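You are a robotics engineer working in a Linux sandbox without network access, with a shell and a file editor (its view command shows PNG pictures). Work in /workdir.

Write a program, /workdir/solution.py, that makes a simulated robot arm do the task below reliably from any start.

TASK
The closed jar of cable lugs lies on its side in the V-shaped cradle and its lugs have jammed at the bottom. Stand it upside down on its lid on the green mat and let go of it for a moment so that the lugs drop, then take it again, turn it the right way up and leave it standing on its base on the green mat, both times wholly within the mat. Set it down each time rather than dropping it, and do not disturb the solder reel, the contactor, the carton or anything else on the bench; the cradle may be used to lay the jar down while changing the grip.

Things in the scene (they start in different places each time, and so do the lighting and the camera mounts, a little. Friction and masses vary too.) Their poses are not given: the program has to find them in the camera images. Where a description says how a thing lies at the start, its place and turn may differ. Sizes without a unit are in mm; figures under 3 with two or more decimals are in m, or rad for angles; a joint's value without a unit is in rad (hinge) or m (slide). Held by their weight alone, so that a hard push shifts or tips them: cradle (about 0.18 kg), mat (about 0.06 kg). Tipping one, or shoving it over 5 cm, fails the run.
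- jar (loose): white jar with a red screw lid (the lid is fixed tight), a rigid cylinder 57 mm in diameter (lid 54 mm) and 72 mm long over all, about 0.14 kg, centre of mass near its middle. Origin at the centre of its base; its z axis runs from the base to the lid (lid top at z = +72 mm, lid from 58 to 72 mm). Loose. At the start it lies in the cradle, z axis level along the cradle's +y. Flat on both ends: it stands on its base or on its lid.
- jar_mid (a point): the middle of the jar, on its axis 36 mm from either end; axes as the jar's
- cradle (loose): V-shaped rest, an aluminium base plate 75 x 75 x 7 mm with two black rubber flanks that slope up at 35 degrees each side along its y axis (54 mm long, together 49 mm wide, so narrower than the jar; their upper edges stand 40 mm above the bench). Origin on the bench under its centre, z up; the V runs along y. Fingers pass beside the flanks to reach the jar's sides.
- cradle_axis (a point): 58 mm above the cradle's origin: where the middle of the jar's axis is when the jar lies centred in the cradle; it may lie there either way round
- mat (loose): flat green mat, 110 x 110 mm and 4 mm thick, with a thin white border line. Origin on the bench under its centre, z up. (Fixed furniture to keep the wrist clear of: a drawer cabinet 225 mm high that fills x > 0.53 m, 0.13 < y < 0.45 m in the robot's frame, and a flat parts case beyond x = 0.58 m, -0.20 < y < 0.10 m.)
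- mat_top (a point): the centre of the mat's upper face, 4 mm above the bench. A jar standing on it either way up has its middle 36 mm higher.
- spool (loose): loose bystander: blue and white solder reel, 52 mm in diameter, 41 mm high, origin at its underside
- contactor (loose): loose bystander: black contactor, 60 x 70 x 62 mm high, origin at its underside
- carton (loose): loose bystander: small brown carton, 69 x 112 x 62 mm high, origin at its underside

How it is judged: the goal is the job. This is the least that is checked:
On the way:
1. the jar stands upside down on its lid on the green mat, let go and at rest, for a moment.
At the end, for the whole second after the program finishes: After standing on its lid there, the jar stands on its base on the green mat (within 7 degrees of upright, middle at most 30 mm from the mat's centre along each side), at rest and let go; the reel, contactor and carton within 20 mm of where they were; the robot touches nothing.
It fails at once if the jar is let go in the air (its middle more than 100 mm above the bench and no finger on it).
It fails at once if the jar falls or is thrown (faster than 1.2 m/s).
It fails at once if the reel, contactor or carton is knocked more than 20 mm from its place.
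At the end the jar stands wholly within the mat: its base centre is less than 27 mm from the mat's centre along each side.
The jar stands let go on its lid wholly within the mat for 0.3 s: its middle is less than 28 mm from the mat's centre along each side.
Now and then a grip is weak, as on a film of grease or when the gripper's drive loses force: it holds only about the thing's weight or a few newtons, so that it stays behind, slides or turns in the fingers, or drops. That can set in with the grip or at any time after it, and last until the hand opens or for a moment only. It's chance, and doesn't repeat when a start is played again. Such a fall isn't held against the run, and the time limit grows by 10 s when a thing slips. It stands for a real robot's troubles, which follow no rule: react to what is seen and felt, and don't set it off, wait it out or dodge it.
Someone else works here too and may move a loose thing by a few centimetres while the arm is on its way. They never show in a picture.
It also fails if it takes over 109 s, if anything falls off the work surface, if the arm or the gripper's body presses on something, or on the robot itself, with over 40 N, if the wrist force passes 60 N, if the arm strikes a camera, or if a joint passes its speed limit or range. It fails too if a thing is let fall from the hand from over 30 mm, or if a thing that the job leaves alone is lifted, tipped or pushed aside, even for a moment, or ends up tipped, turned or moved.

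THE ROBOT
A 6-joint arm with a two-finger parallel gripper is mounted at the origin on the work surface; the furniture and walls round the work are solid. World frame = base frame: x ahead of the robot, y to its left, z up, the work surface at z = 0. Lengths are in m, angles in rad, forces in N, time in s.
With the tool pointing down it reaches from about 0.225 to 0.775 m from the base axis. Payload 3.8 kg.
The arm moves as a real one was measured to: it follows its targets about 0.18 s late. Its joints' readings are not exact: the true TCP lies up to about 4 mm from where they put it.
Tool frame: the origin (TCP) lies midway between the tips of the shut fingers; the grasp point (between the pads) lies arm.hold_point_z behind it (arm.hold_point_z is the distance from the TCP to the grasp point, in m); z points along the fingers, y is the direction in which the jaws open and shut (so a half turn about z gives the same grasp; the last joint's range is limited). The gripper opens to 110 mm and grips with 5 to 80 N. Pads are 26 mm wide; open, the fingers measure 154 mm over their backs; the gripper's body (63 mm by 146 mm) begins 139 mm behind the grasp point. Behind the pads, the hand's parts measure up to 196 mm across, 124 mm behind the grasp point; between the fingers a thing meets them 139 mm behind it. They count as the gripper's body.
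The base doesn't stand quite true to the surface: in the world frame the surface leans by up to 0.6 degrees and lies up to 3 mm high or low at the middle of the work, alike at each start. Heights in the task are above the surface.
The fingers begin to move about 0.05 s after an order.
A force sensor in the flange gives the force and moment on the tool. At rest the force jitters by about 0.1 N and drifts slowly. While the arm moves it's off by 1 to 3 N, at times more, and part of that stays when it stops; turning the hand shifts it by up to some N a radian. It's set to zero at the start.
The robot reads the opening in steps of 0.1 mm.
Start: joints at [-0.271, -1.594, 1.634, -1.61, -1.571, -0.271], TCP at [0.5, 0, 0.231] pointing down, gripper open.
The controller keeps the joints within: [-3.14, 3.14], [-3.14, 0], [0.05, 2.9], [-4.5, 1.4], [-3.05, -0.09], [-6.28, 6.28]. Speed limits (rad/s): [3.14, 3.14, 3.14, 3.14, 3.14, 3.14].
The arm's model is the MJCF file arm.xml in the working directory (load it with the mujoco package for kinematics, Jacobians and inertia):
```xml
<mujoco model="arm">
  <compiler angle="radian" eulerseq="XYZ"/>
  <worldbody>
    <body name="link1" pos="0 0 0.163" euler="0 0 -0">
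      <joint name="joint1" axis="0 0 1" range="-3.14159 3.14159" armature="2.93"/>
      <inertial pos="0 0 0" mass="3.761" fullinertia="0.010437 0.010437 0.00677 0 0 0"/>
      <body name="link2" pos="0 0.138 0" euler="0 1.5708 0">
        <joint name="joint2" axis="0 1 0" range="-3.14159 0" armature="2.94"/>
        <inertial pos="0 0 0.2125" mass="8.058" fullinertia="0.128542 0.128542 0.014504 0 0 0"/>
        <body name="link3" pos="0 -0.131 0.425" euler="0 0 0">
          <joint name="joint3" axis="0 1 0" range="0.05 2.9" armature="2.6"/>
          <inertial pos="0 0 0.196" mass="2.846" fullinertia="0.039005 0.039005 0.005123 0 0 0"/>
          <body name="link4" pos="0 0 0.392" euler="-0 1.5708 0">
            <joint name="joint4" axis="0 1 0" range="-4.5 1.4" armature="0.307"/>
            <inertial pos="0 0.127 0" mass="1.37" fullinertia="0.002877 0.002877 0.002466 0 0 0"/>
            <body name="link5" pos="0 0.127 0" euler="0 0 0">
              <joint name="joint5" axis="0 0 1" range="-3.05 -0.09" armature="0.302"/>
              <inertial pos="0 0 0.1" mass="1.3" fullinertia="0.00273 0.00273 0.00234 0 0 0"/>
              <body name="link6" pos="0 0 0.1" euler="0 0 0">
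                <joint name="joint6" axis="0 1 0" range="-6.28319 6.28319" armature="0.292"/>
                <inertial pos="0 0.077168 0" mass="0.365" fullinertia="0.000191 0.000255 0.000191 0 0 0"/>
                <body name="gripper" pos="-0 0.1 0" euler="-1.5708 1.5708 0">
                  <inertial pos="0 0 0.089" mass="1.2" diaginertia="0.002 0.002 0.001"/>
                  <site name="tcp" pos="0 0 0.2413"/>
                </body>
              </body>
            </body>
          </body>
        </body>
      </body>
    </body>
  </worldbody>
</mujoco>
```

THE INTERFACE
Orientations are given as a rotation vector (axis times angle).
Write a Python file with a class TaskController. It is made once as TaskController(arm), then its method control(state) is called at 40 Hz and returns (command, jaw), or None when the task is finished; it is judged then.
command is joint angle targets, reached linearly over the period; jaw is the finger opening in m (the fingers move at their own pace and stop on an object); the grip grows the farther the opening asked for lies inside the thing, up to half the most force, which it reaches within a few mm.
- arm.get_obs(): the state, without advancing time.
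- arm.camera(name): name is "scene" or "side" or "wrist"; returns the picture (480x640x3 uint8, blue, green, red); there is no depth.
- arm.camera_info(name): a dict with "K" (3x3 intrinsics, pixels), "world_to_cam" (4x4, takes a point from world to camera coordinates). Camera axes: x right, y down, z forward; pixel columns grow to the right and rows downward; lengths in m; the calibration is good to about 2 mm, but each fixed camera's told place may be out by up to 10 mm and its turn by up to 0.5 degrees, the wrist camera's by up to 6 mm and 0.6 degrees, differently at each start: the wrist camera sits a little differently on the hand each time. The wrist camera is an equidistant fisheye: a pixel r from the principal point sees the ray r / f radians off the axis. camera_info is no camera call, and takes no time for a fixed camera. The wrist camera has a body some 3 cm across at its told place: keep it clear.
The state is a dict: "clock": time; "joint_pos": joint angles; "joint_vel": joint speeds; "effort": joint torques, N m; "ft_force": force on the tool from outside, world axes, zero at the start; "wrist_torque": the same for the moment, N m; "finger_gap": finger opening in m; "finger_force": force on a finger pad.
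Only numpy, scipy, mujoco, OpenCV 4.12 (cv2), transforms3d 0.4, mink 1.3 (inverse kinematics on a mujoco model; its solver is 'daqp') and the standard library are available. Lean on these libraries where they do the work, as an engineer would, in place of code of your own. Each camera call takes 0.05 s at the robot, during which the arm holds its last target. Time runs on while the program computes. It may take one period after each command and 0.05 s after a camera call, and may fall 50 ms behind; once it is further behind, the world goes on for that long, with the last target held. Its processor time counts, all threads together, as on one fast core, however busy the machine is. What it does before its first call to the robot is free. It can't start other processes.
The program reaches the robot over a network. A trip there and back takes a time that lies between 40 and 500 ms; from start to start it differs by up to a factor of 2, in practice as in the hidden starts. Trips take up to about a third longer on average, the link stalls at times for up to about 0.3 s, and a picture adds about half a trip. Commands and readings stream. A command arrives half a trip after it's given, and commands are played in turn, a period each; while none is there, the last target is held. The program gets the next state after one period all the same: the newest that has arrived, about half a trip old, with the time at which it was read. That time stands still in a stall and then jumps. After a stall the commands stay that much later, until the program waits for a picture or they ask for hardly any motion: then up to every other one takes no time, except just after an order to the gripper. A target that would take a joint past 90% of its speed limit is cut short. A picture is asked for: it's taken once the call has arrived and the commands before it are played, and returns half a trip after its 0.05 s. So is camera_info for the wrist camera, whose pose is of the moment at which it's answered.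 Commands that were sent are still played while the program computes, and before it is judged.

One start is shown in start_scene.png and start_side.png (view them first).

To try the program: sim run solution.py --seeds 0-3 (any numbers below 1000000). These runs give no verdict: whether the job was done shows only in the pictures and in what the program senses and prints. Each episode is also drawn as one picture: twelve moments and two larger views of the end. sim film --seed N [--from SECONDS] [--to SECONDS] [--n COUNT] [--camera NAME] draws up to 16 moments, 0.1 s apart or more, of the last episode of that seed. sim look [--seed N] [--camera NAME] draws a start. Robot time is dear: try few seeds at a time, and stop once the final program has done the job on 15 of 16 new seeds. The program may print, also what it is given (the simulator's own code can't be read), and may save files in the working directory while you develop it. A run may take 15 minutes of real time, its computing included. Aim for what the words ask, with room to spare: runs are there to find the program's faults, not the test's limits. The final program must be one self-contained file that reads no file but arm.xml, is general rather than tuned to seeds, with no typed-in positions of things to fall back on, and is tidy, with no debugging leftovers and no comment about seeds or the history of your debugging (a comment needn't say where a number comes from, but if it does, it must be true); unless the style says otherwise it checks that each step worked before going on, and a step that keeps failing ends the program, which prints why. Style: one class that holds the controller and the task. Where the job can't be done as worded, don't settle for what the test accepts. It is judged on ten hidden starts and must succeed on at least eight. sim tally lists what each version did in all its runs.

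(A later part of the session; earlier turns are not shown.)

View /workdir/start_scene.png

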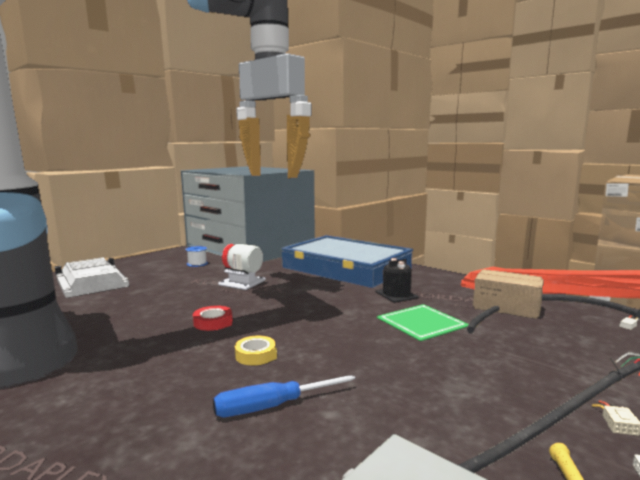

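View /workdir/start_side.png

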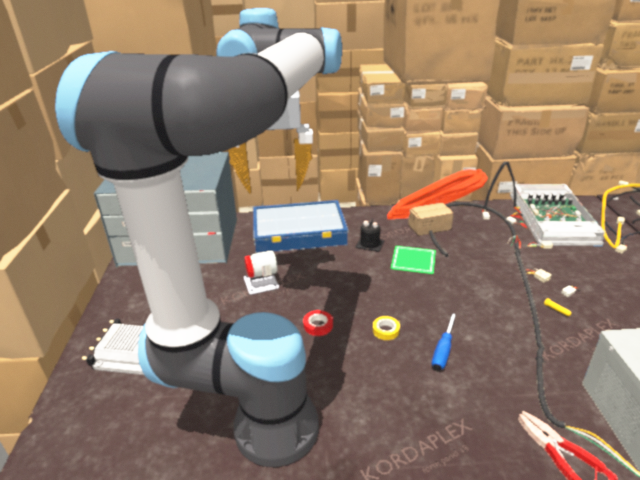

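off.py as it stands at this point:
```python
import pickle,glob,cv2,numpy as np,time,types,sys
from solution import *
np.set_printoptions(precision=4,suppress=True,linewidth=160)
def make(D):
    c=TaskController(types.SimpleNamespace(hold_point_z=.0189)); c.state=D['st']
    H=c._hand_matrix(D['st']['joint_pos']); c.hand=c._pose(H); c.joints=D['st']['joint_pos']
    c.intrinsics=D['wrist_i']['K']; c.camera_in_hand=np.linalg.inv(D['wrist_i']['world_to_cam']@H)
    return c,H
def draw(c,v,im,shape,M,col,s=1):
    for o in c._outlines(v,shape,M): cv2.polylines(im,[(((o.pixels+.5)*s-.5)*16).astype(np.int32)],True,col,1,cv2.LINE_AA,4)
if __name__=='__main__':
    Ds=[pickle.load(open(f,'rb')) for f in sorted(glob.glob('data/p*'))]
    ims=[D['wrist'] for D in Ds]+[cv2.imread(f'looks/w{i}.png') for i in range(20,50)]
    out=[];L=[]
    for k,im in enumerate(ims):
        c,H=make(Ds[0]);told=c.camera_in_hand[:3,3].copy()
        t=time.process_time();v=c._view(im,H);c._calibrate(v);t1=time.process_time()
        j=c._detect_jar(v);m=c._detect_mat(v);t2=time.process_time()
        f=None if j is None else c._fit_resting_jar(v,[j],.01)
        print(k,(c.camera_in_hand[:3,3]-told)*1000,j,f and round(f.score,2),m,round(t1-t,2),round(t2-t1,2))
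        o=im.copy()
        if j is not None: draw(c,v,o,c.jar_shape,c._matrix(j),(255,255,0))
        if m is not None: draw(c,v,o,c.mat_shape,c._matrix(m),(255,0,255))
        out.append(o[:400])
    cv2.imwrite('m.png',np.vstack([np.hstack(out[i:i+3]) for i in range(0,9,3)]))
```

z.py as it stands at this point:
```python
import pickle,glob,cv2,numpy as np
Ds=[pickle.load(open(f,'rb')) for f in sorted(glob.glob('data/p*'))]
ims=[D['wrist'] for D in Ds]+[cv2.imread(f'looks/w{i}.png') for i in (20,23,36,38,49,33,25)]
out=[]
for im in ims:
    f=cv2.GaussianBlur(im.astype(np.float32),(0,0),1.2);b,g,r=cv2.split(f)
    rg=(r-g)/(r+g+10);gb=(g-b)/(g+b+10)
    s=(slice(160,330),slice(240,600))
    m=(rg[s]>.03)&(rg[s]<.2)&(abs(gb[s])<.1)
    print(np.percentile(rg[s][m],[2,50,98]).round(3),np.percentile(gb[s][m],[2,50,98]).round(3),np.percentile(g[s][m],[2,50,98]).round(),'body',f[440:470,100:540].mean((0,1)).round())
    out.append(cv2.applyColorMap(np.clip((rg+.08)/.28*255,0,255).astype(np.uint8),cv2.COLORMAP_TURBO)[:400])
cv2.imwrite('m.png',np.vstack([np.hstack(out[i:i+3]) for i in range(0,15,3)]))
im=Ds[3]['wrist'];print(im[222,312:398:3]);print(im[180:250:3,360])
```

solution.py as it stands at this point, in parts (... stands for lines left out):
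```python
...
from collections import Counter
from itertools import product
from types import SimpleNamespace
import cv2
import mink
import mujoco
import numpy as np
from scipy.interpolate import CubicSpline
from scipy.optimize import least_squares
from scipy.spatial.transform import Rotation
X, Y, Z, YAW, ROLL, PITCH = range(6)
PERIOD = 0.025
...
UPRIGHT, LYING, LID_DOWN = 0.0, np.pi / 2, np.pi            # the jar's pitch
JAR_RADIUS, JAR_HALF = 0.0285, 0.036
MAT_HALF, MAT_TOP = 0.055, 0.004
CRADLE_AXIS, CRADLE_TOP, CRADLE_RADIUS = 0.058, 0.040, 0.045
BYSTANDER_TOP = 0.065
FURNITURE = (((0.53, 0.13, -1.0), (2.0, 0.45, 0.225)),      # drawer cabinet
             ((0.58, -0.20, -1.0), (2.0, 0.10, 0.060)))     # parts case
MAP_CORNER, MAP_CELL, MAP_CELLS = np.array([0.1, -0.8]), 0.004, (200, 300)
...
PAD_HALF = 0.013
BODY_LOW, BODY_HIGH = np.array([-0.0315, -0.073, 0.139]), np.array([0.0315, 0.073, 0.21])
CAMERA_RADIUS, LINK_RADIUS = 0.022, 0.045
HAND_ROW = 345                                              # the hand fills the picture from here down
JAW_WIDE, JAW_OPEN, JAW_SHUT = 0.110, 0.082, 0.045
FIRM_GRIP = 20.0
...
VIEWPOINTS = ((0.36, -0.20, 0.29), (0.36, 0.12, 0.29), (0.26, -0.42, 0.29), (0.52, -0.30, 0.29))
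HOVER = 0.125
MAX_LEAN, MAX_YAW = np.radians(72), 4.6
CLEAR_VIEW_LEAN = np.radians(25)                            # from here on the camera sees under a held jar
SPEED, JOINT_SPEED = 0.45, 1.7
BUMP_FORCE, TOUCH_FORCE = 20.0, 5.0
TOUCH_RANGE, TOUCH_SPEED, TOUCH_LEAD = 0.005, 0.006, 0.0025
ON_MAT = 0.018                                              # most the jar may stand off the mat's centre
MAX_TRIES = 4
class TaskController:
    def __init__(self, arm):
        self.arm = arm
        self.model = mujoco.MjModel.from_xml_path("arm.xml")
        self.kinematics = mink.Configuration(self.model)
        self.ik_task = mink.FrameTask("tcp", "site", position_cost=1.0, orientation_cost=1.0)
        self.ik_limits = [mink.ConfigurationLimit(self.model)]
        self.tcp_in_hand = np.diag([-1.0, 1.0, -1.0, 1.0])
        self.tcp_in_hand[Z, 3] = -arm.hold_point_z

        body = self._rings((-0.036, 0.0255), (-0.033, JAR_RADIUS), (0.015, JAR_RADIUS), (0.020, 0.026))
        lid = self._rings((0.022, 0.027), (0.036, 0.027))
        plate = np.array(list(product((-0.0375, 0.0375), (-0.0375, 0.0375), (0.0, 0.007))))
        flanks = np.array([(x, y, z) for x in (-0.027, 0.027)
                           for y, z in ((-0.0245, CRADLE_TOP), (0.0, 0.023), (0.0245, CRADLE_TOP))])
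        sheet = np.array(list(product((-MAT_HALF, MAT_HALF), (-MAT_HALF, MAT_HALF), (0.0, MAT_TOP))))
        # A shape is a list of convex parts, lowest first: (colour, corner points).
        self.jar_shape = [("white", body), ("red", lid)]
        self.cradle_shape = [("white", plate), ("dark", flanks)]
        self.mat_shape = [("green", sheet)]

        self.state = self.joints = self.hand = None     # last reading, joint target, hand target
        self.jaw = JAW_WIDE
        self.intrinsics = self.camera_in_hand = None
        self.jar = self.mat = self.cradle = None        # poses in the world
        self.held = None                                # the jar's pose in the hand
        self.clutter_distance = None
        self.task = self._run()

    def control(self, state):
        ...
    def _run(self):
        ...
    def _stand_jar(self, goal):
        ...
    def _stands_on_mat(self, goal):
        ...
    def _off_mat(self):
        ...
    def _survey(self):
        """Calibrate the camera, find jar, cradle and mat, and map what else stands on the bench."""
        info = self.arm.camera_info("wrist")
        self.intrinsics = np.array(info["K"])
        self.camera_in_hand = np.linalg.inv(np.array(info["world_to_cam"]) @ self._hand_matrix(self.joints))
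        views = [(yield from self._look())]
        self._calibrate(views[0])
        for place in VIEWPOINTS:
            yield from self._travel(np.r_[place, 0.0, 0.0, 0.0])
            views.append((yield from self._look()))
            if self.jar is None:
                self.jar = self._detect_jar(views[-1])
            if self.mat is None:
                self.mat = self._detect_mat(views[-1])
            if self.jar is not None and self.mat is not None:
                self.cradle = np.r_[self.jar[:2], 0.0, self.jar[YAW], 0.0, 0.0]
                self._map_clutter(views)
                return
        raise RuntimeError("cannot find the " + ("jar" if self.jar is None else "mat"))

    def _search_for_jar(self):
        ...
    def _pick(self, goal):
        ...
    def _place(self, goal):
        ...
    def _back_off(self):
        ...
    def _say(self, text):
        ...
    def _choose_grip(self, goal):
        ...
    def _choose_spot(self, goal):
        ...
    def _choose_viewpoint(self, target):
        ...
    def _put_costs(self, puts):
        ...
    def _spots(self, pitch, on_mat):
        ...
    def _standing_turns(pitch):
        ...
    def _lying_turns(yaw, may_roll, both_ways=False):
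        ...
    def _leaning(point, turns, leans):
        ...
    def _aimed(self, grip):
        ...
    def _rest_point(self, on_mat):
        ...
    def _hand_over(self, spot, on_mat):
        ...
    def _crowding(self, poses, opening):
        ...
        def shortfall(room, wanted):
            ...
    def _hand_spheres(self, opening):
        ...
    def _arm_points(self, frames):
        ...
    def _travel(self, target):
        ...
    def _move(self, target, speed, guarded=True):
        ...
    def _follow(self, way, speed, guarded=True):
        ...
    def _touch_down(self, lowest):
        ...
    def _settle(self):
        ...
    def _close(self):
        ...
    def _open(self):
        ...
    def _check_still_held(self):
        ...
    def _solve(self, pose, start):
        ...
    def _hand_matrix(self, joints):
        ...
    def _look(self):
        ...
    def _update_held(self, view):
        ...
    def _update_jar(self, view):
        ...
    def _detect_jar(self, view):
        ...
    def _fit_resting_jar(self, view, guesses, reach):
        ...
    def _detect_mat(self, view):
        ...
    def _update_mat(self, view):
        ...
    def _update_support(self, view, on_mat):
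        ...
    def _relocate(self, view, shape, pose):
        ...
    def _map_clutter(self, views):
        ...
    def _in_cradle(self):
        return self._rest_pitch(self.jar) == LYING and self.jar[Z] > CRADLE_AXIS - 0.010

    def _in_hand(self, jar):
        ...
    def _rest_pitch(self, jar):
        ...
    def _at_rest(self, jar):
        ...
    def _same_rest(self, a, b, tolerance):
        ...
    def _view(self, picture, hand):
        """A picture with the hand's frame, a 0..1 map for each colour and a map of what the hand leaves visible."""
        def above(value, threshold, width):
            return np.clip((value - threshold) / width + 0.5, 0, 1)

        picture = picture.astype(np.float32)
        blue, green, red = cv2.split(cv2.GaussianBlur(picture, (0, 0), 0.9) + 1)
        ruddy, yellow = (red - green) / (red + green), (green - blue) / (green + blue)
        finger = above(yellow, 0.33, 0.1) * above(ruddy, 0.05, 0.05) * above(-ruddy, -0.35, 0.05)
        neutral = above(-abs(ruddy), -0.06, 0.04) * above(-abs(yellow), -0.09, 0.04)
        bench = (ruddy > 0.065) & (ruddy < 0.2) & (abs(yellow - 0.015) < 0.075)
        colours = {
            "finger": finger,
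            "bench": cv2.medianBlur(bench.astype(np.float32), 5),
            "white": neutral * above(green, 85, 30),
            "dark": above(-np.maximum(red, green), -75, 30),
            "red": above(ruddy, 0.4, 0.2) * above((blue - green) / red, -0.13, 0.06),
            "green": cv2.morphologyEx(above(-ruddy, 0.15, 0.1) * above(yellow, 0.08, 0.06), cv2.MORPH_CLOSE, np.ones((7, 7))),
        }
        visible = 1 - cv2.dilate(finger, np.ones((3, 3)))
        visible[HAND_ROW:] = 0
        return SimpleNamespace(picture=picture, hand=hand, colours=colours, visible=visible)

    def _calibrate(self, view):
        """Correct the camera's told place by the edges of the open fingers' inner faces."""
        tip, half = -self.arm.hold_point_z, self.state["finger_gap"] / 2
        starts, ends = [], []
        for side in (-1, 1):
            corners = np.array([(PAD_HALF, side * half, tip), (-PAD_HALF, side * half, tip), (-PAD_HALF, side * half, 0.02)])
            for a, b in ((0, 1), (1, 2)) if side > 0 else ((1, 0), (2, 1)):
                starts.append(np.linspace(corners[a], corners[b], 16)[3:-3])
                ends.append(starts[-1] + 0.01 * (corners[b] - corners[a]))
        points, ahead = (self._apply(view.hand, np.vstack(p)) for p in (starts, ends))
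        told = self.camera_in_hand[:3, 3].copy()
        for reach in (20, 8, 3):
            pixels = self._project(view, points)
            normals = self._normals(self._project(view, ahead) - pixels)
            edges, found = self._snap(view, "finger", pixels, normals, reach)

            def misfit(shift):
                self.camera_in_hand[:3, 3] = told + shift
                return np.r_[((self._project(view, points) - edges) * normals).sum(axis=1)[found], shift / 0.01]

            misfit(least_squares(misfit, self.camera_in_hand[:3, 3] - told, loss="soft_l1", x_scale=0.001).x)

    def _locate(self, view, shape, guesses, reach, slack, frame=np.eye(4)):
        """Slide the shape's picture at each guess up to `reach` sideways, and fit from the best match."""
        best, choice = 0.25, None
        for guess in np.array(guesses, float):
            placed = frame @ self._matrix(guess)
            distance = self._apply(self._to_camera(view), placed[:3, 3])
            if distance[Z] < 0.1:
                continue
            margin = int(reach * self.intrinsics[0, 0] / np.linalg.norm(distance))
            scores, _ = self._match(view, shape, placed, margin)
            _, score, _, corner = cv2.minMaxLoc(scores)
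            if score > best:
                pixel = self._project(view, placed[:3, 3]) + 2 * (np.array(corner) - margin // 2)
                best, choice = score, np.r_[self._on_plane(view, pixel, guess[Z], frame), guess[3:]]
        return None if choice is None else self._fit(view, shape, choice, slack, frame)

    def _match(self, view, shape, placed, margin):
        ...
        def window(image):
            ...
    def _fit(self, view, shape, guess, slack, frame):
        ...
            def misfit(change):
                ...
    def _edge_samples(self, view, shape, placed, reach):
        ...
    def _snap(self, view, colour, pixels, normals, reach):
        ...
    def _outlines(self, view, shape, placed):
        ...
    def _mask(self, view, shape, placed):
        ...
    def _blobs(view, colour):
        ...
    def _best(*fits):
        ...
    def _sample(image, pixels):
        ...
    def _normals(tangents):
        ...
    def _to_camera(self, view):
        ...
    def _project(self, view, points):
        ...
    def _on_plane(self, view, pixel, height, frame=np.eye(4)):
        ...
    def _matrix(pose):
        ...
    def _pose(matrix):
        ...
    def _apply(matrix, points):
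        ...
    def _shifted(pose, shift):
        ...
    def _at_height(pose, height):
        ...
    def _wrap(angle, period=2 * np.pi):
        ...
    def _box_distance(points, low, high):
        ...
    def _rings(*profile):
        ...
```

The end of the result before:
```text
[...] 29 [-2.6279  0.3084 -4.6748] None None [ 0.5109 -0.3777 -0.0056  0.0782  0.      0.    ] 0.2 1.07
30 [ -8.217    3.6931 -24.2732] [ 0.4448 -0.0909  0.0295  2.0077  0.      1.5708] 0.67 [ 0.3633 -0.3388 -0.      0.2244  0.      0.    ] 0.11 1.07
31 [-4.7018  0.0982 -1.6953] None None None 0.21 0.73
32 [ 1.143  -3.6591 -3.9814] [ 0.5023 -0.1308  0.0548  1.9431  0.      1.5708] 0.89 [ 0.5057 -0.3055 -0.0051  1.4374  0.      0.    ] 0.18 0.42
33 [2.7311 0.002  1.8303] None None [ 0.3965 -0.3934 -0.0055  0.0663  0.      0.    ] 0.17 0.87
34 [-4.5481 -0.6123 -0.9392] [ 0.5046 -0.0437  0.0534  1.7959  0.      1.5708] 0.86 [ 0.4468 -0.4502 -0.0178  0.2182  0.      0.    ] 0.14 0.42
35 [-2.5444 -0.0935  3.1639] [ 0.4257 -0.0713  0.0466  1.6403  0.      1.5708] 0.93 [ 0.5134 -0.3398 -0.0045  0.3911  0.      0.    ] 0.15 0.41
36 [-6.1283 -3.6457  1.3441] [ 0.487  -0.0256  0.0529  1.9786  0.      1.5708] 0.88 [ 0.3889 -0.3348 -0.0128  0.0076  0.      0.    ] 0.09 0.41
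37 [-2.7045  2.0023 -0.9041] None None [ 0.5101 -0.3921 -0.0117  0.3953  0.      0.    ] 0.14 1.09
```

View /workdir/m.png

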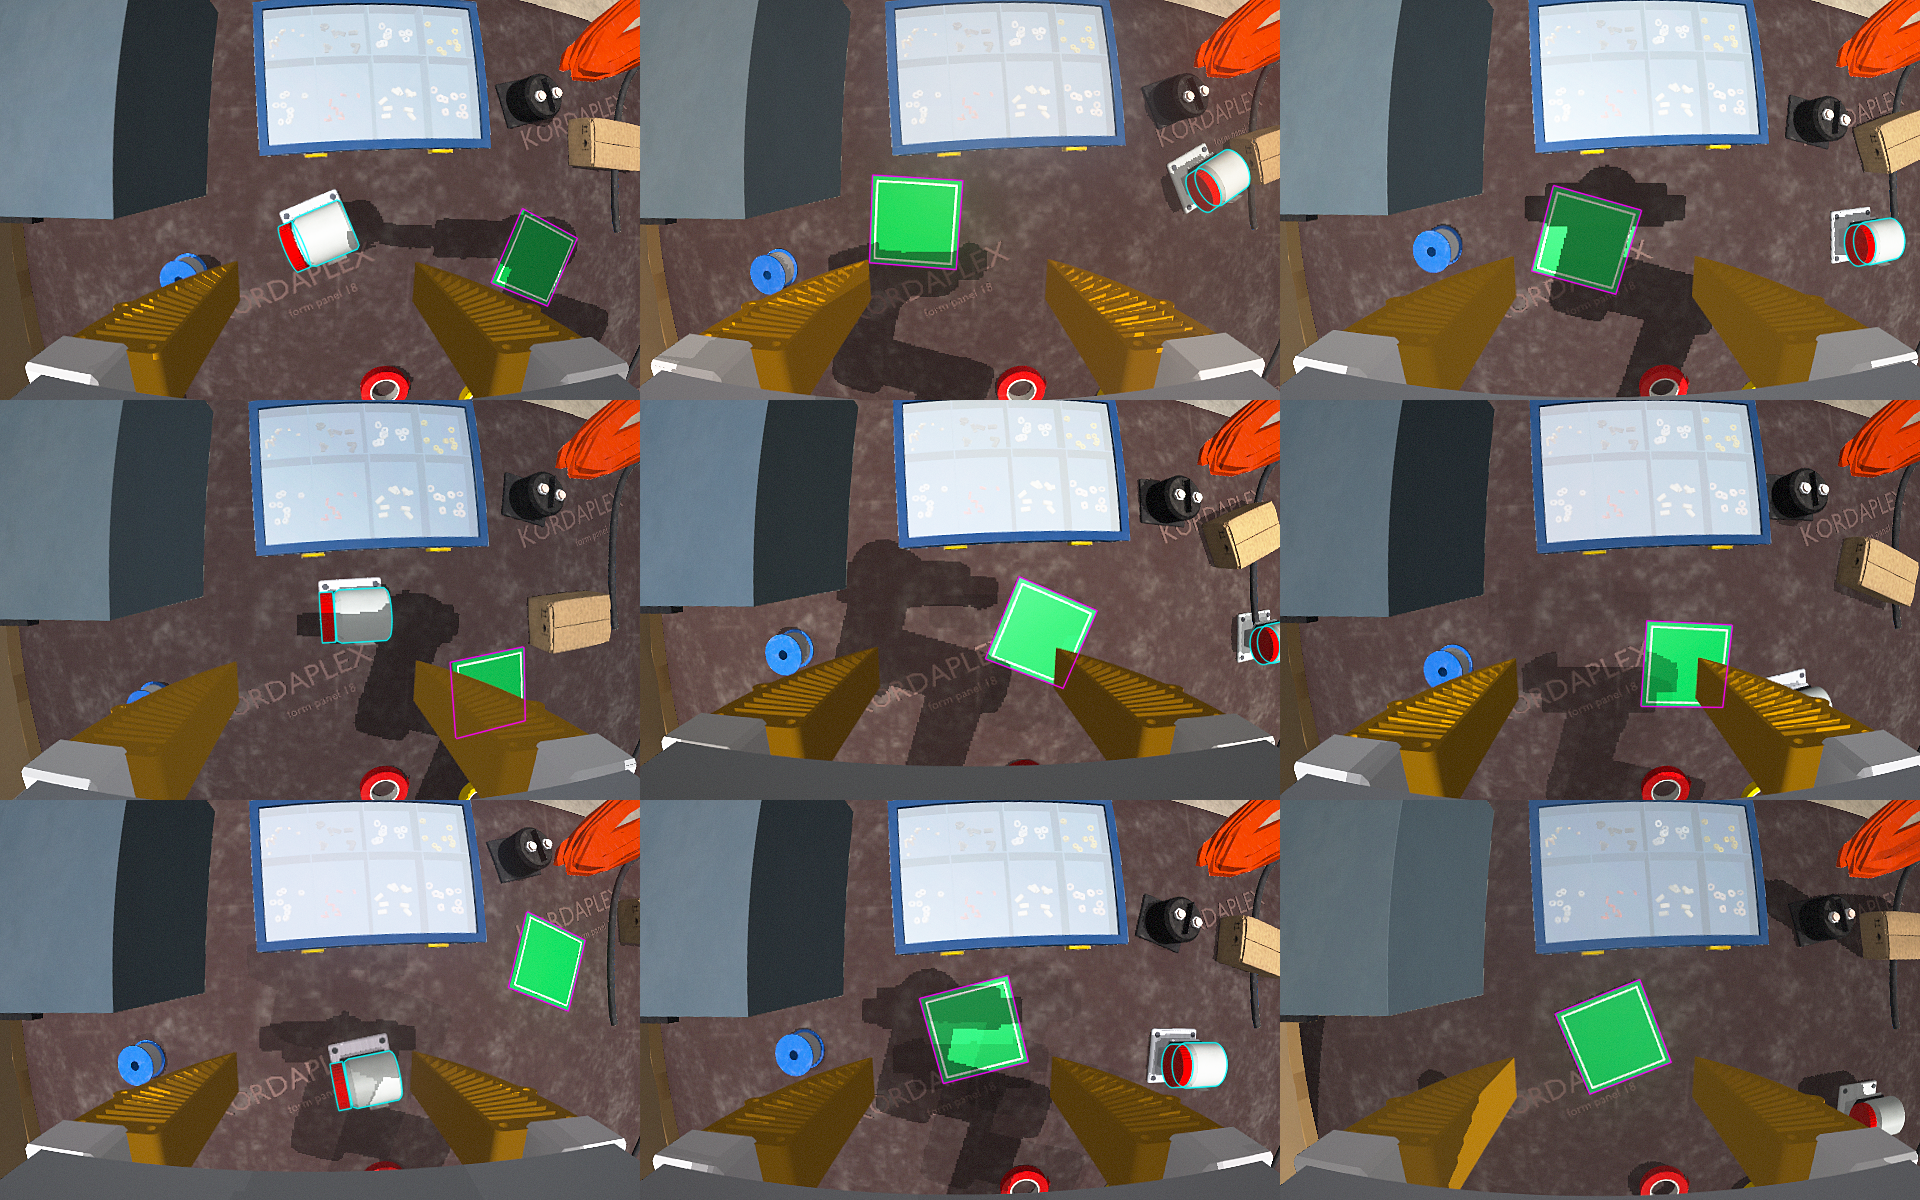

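```bash
cd /workdir; export OMP_NUM_THREADS=1 OPENBLAS_NUM_THREADS=1; cat > z.py <<'E'
from off import *
Ds=[pickle.load(open(f,'rb')) for f in sorted(glob.glob('data/p*'))]
ims=[D['wrist'] for D in Ds]+[cv2.imread(f'looks/w{i}.png') for i in range(20,50)]
out=[]
for k,w in ((3,'j'),(0,'j'),(6,'j'),(7,'j'),(6,'m'),(30,'f')):
    im=ims[k];c,H=make(Ds[0]);v=c._view(im,H);c._calibrate(v);s=7
    o=cv2.resize(im,None,fx=s,fy=s,interpolation=cv2.INTER_CUBIC)
    if w=='j': p=c._detect_jar(v);draw(c,v,o,c.jar_shape,c._matrix(p),(255,255,0),s);u=c._project(v,p[:3])
    if w=='m': p=c._detect_mat(v);draw(c,v,o,c.mat_shape,c._matrix(p),(255,0,255),s);u=c._project(v,p[:3])
    if w=='f': u=np.array([410,285]);o[...,0]=cv2.resize(v.colours['finger'],None,fx=s,fy=s)*255
    x,y=(u*s).astype(int);out.append(o[y-320:y+320,x-320:x+320])
cv2.imwrite('m.png',np.vstack([np.hstack(out[:3]),np.hstack(out[3:])]))
E
python z.py
```

View /workdir/m.png

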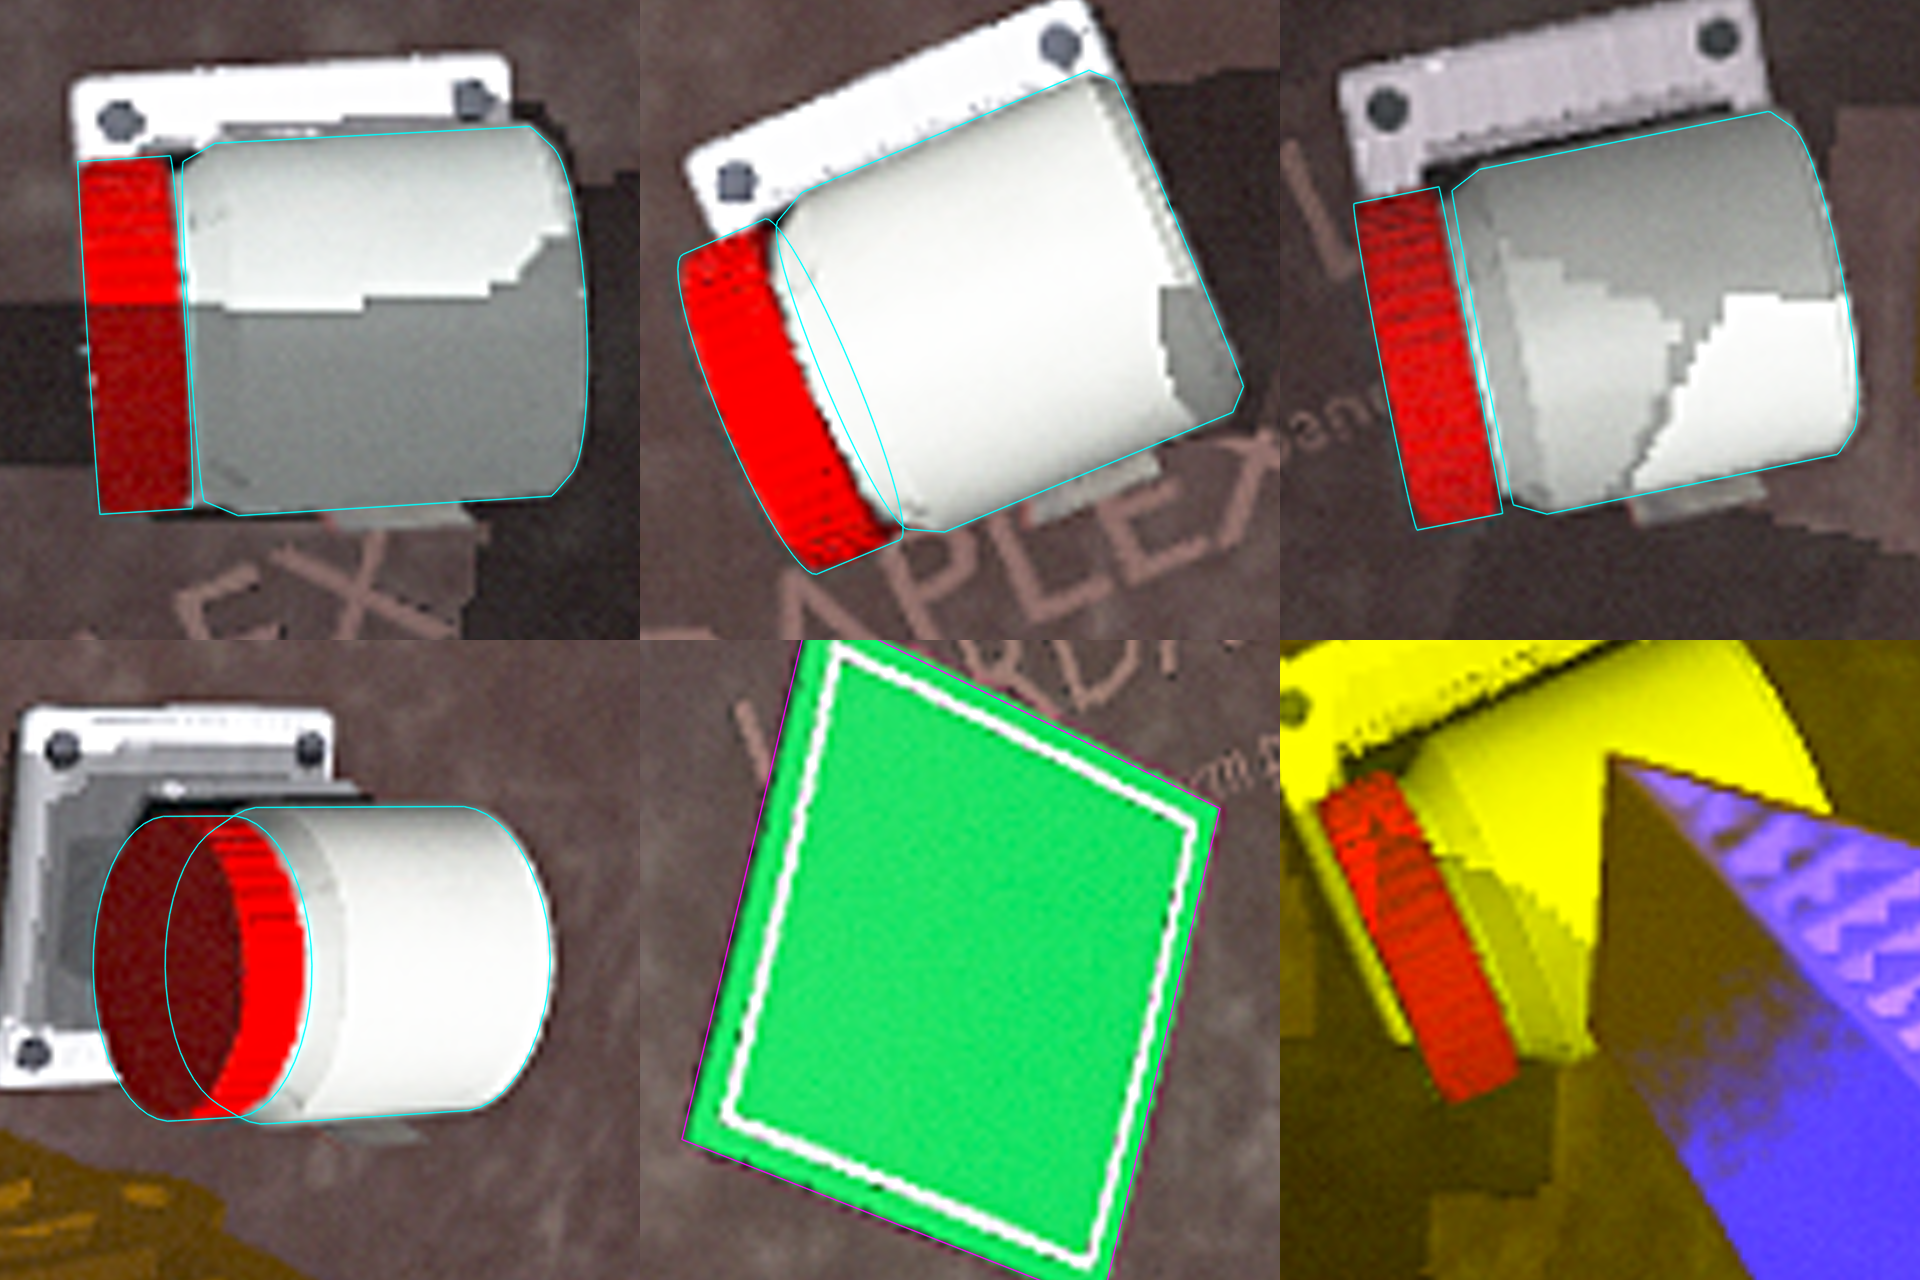

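```bash
cd /workdir; python - <<'E'
s=open('solution.py').read()
def rep(a,b):
    global s
    assert s.count(a)==1,a
    s=s.replace(a,b)
rep("(-MAT_HALF, MAT_HALF), (0.0, MAT_TOP))","(-MAT_HALF, MAT_HALF), (MAT_TOP,))")
rep('''        views = [(yield from self._look())]
        self._calibrate(views[0])
''','''        views = [(yield from self._look())]
''')
rep('''            views.append((yield from self._look()))
''','''            views.append((yield from self._look()))
            if not self._calibrate(views, told):
                continue
''')
rep('''        views = [(yield''','''        told = self.camera_in_hand[:3, 3].copy()
        views = [(yield''')
rep('''        finger = above(yellow, 0.33, 0.1) * above(ruddy, 0.05, 0.05) * above(-ruddy, -0.35, 0.05)
''','')
rep('"finger": finger,','"finger": above(yellow, 0.17, 0.1) * above(ruddy, 0.05, 0.05) * above(-ruddy, -0.35, 0.05),')
a=s.index("        visible = 1 - cv2.dilate(finger"); b=s.index("    def _locate(")
s=s[:a]+'''        view = SimpleNamespace(picture=picture, hand=hand, colours=colours)
        self._mask_hand(view)
        return view

    def _mask_hand(self, view):
        view.visible = np.ones(view.picture.shape[:2], np.float32)
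        view.visible[HAND_ROW:] = 0
        inner = self.state["finger_gap"] / 2
        profile = ((-self.arm.hold_point_z, 0.003), (0.04, 0.023), (0.11, 0.045))
        for side in (-1, 1):
            corners = [(x, side * (inner + back), z) for z, thickness in profile
                       for back in (0.0, thickness) for x in (-PAD_HALF, PAD_HALF)]
            self._mask(view, [("finger", np.array(corners))], view.hand)

    def _calibrate(self, views, told):
        """Correct the camera's told place by the edges of the open fingers' inner faces."""
        tip, half = -self.arm.hold_point_z, self.state["finger_gap"] / 2
        points, ahead = [], []
        for side in (-1, 1):
            corners = np.array([(PAD_HALF, side * half, tip), (-PAD_HALF, side * half, tip), (-PAD_HALF, side * half, 0.02)])
            for a, b in ((0, 1), (1, 2)) if side > 0 else ((1, 0), (2, 1)):
                points.extend(np.linspace(corners[a], corners[b], 16)[3:-3])
                ahead.extend(np.linspace(corners[a], corners[b], 16)[4:-2])

        def project(in_hand, shift):
            self.camera_in_hand[:3, 3] = told + shift
            return self._project(views[0], self._apply(views[0].hand, np.array(in_hand)))

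        shift = np.zeros(3)
        for reach in (20, 8, 3):
            pixels = project(points, shift)
            normals = self._normals(project(ahead, shift) - pixels)
            edges, found = map(np.array, zip(*(self._snap(view, "finger", pixels, normals, reach) for view in views)))
            shift = least_squares(lambda s: np.r_[((project(points, s) - edges) * normals).sum(axis=-1)[found], s / 0.005],
                                  shift, loss="soft_l1", x_scale=0.001).x
        self.camera_in_hand[:3, 3] = told + shift
        for view in views:
            self._mask_hand(view)
        return found.any(axis=0).mean() > 0.7 and np.linalg.norm(shift) < 0.012

'''+s[b:]
rep("self.jar[Z] > CRADLE_AXIS - 0.010","self.jar[Z] > (CRADLE_AXIS + JAR_RADIUS) / 2")
open('solution.py','w').write(s)
E
sed -i 's/c._calibrate(v);/ok=c._calibrate([v],told);/; s/print(k,/print(k,ok,/; s/o=im.copy()/o=(im*(.6+.4*v.visible[...,None])).astype(np.uint8)/' off.py
cat > hooks.py <<'E'

import os,pickle,time
np.set_printoptions(precision=4,suppress=True,linewidth=170)
Base=TaskController
class TaskController(Base):
    def __init__(s,arm):
        super().__init__(arm); s.log=[]; s.views=[]; s.id=f'{int(time.time())%100000}_{os.getpid()}'; print('log',s.id); s.cpu=0
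    def control(s,st):
        t=time.process_time()
        try: r=super().control(st)
        except Exception: s.dump(); raise
        s.cpu+=max(0,time.process_time()-t-.025)
        s.log.append(np.r_[st['clock'],st['ft_force'],st['finger_gap'],st['finger_force'],s.jaw,s.hand,st['joint_pos'],s.joints,st['joint_vel']])
        if r is None or st['clock']>107: s.dump()
        return r
    def dump(s):
        print('cpu',round(s.cpu,1))
        pickle.dump(dict(log=np.array(s.log),views=s.views,K=s.intrinsics,C=s.camera_in_hand,clutter=s.clutter_distance),open(f'/workdir/logs/{s.id}.pkl','wb'))
    def _view(s,pic,hand):
        cp=lambda a:None if a is None else np.array(a)
        s.views.append(dict(pic=pic,hand=hand,st=s.state,fits=[],held=cp(s.held),jar=cp(s.jar),mat=cp(s.mat),cradle=cp(s.cradle))); return super()._view(pic,hand)
    def _fit(s,view,shape,guess,slack,frame):
        f=super()._fit(view,shape,guess,slack,frame)
        n='jar' if shape is s.jar_shape else 'mat' if shape is s.mat_shape else 'cradle'
        if f: s.views[-1]['fits'].append((n,frame@s._matrix(f.pose),f.score))
        if VERB: s._say(f'  v{len(s.views)-1} {n} {f and f.pose} {f and round(f.score,2)}')
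        return f
    def _choose_grip(s,g):
        r=super()._choose_grip(g); s._say(f'grip {r[:3]} {np.degrees(r[3:]).round()} cost {s._crowding(r[None],JAW_OPEN)}'); return r
    def _choose_spot(s,g):
        r=super()._choose_spot(g); h=s._hand_over(*r); s._say(f'put mat={r[1]} {h[:3]} {np.degrees(h[3:]).round()} cost {s._crowding(h[None],JAW_OPEN)}'); return r
    def _touch_down(s,low):
        t=s.state['clock'];n=len(s.log)
        r=yield from super()._touch_down(low); s._say(f'touch {r} dz {1000*(s.hand[2]-low-TOUCH_RANGE):.1f} mm, took {s.state["clock"]-t:.1f}'); return r
E
cat > dev.sh <<'E'
#!/bin/bash
cd /workdir; mkdir -p logs; (cat solution.py; echo "VERB=${V:-0}"; cat hooks.py) > dev.py; sim run dev.py --seeds $1
E
chmod +x dev.sh; export OMP_NUM_THREADS=1 OPENBLAS_NUM_THREADS=1; python off.py | cut -c1-170 | sed -n '1,8p;26,38p'; V=1 ./dev.sh 0
```

View /workdir/m.png

```text
0 True [4.0546 1.1392 0.7525] [0.4966 0.0055 0.0549 1.9748 0.     1.5708] 0.89 [ 0.455  -0.2974 -0.0004  1.2036  0.      0.    ] 0.04 0.41
1 True [ 2.2866 -4.0818 -0.6005] [ 0.5677 -0.3295  0.0492  2.0876  0.      1.5708] 0.84 [ 0.5025  0.0549 -0.0015 -0.0746  0.      0.    ] 0.04 0.76
2 True [-0.1958 -0.1797 -2.5409] [ 0.4857 -0.3654  0.0483  1.711   0.      1.5708] 0.95 [ 0.4774  0.0211 -0.0011  1.2931  0.      0.    ] 0.03 0.49
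3 True [ 3.2248  1.3011 -1.2433] [ 0.5184 -0.0322  0.0543  1.634   0.      1.5708] 0.9 [ 0.4093 -0.2275 -0.0003  0.1816  0.      0.    ] 0.03 0.4
4 True [-4.5995  1.4473  1.5199] [ 0.4792 -0.4647  0.0444  1.7192  0.      1.5708] 1.01 [ 0.4804 -0.0979 -0.0033  1.1966  0.      0.    ] 0.03 0.51
5 True [ 0.384   1.7345 -4.6303] None None [ 0.4462 -0.1039 -0.0025 -0.0393  0.      0.    ] 0.03 0.73
6 True [-1.5612  0.114   4.2815] [ 0.4383 -0.0484  0.0522  1.7721  0.      1.5708] 0.95 [ 0.5853 -0.3144 -0.0051  1.3135  0.      0.    ] 0.03 0.41
7 True [ 0.4648 -1.3025 -1.6345] [ 0.4566 -0.2967  0.0514  1.5745  0.      1.5708] 0.94 [ 0.4908 -0.016  -0.0018  0.2562  0.      0.    ] 0.03 0.49
25 True [ 0.6594 -1.2419  3.6836] None None [ 0.461  -0.1552 -0.0021  1.2145  0.      0.    ] 0.08 0.8
26 True [ 2.8359  0.9852 -1.4841] [0.486  0.0155 0.0592 2.5217 0.     1.5708] 0.85 [ 0.495  -0.2516 -0.0029 -0.0117  0.      0.    ] 0.05 1.08
27 True [-2.2414  2.5322 -0.4969] [ 0.4472 -0.27    0.054   1.7453  0.      1.5708] 0.91 [ 0.4853  0.0601 -0.0024  1.3506  0.      0.    ] 0.08 0.44
28 True [ 0.7474 -4.2867  4.4185] [ 0.4284 -0.3111  0.0497  1.5829  0.      1.5708] 0.94 [ 0.4425 -0.0765 -0.0019  1.4411  0.      0.    ] 0.08 0.48
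29 True [-2.6169  0.3181 -4.6066] None None [ 0.5115 -0.3723 -0.0009  0.0761  0.      0.    ] 0.1 1.09
30 True [ 0.0752 -2.161  -0.8294] [ 0.4527 -0.0971  0.0519  2.0072  0.      1.5708] 0.86 [ 0.3665 -0.3657 -0.0002  0.2232  0.      0.    ] 0.19 0.4
31 True [-4.7004  0.0956 -1.6243] None None [ 0.369  -0.3571 -0.0003  1.373   0.      0.    ] 0.18 0.65
32 True [ 1.1333 -3.663  -3.9196] [ 0.5023 -0.1307  0.0552  1.9447  0.      1.5708] 0.88 [ 0.5064 -0.3017 -0.0013  1.4377  0.      0.    ] 0.15 0.41
33 True [2.723  0.0053 1.823 ] None None [ 0.3991 -0.3866  0.0004  0.068   0.      0.    ] 0.03 0.79
34 True [-4.5364 -0.6356 -0.6997] [ 0.5046 -0.0437  0.0535  1.7955  0.      1.5708] 0.86 [ 0.4488 -0.4409 -0.0099  0.2159  0.      0.    ] 0.04 0.41
35 True [-2.465  -0.0774  3.2136] [ 0.4256 -0.0714  0.0462  1.6422  0.      1.5708] 0.93 [ 0.514  -0.3348  0.0004  0.3901  0.      0.    ] 0.15 0.4
36 True [-6.1209 -3.6408  1.3613] [ 0.487  -0.0256  0.0528  1.9778  0.      1.5708] 0.89 [ 0.3929 -0.3248 -0.0006  0.0074  0.      0.    ] 0.15 0.42
37 True [-2.5531  2.0134 -1.0449] None None [ 0.5111 -0.384  -0.0042  0.3964  0.      0.    ] 0.13 1.18
seed 0: ran (56.2 s, 3.48 s of it while the program computed)
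  peaks (forces smoothed over 0.04 s; joint_speed as a share of its limit): {'wrist_N': 40.84, 'joint_speed': 0.49}
  printed:
    log 18328_1669
      2.4 s:   v1 jar [ 0.5115 -0.0535  0.0956  1.5111  0.      1.5708] 0.83
      2.4 s:   v1 jar [ 0.5007 -0.0686  0.1095  0.      0.      3.1416] 0.74
      2.4 s:   v1 jar None None
      2.4 s:   v1 jar [ 0.5115 -0.0535  0.0957  1.5129  0.      1.5708] 0.84
      2.4 s:   v1 jar [ 0.5008 -0.0684  0.1085  0.      0.      3.1416] 0.74
      2.4 s:   v1 mat [ 0.4098 -0.2319 -0.0027  0.1822  0.      0.    ] 1.08
      5.7 s:   v2 jar [ 0.5189 -0.0332  0.0519  1.6344  0.      1.5708] 0.94
      5.7 s:   v2 jar None None
      5.7 s: grip [ 0.5189 -0.0332  0.0519] [ 94. -10. -30.] cost [2.9241]
      9.4 s:   v3 jar [ 0.5148 -0.0405  0.0718  1.6428  0.      1.5708] 0.82
      9.4 s:   v3 jar [ 0.5148 -0.0405  0.0717  1.642   0.      1.5708] 0.83
      9.4 s:   v3 jar [ 0.5077 -0.0496  0.0738  0.      0.      3.1416] 0.84
      9.4 s:   v3 jar [ 0.5148 -0.0405  0.0718  1.6431  0.      1.5708] 0.82
      9.4 s:   v3 jar [ 0.5078 -0.0495  0.0737  0.      0.      3.1416] 0.84
      9.4 s: grip [ 0.5077 -0.0496  0.0738] [15.  0. 25.] cost [0.0952]
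     13.2 s:   v4 jar None None
     13.2 s:   v4 jar [ 0.5182 -0.0329  0.056   1.6281  0.      1.5708] 0.99
     13.2 s:   v4 jar None None
     13.2 s: grip [ 0.5182 -0.0329  0.056 ] [ 93. -10. -35.] cost [2.7087]
     16.7 s:   v5 jar [ 0.5189 -0.033   0.0542  1.6452  0.      1.5708] 0.88
     18.2 s:   v6 jar [ 0.5194 -0.0326  0.0548  1.6514  0.      1.5708] 0.98
     19.5 s: put mat=True [ 0.4095 -0.2324  0.0377] [60.  0. 55.] cost [0.4618]
     22.1 s:   v7 jar [ 0.0015 -0.0006  0.0075  0.      0.      2.3476] 1.07
     22.1 s:   v7 mat [ 0.4105 -0.2309  0.0004  0.1772  0.      0.    ] 1.08
     22.1 s: put mat=True [ 0.4068 -0.2361  0.0362] [60.  0. 45.] cost [0.3152]
     23.5 s:   v8 jar [ 0.0016 -0.0006  0.0084  0.      0.      2.357 ] 1.07
     23.5 s:   v8 mat [ 0.4102 -0.2317  0.0002  0.1772  0.      0.    ] 1.09
     26.0 s: touch True dz 4.6 mm, took 1.0
     27.8 s:   v9 jar [ 0.0017 -0.0002  0.0078  0.      0.      2.4043] 1.06
     29.8 s:   v10 jar [ 0.412  -0.2314  0.0392 -2.0944  0.      3.1416] 0.89
     29.8 s:   v10 mat [ 0.41   -0.2312  0.      0.1772  0.      0.    ] 1.07
     29.8 s: the jar stands on its lid, 2 mm off the mat's centre
     29.8 s: grip [ 0.412  -0.2314  0.0392] [ 60.   0. -65.] cost [0.6976]
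     33.0 s:   v11 jar [ 0.4126 -0.23    0.0385 -2.0944  0.      3.1416] 0.96
     33.9 s: the hand bumped into something; trying again
     34.8 s: grip [ 0.4126 -0.23    0.0385] [ 60.   0. -65.] cost [0.7174]
     35.9 s:   v12 jar [ 0.4204 -0.2223  0.0386 -2.0944  0.      3.1416] 1.01
     37.7 s:   v13 jar [ 0.4227 -0.221   0.0394 -2.0944  0.      3.1416] 0.74
     37.7 s:   v13 jar None None
     37.7 s:   v13 jar [ 0.4226 -0.2212  0.0394  0.      0.      3.1416] 0.74
     38.7 s: the fingers did not close across the jar; trying again
     39.9 s: grip [ 0.4226 -0.2212  0.0394] [ 45.   0. -65.] cost [0.6903]
     41.1 s:   v14 jar [ 0.4237 -0.2193  0.04    0.      0.      3.1416] 1.03
     42.9 s:   v15 jar [ 0.4252 -0.2188  0.0395  0.      0.      3.1416] 0.9
     44.5 s: put mat=False [ 0.5194 -0.0326  0.058 ] [275.  10.  25.] cost [2.8086]
     51.9 s:   v16 jar [-0.     -0.0003 -0.0019  0.      0.     -2.0293] 1.03
     51.9 s: cannot make out the cradle; trying again
     52.2 s: put mat=False [ 0.5194 -0.0334  0.0597] [275.  10.  26.] cost [3.2631]
     53.1 s:   v17 jar [-0.     -0.0003 -0.002   0.      0.     -2.0299] 1.03
     53.1 s: cannot make out the cradle; trying again
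     53.4 s: put mat=False [ 0.5194 -0.0335  0.0598] [275.  10.  26.] cost [3.2653]
     53.9 s:   v18 jar [-0.     -0.0003 -0.0019  0.      0.     -2.0302] 1.03
     53.9 s: cannot make out the cradle; trying again
     54.2 s: put mat=False [ 0.5194 -0.0334  0.0597] [275.  10.  26.] cost [3.2675]
     54.7 s:   v19 jar [-0.     -0.0003 -0.002   0.      0.     -2.029 ] 1.03
     54.7 s: giving up: cannot make out the cradle
    cpu 6.7
seed 0 drawn, picture: /workdir/pics/film_9_0.png
1 run
```

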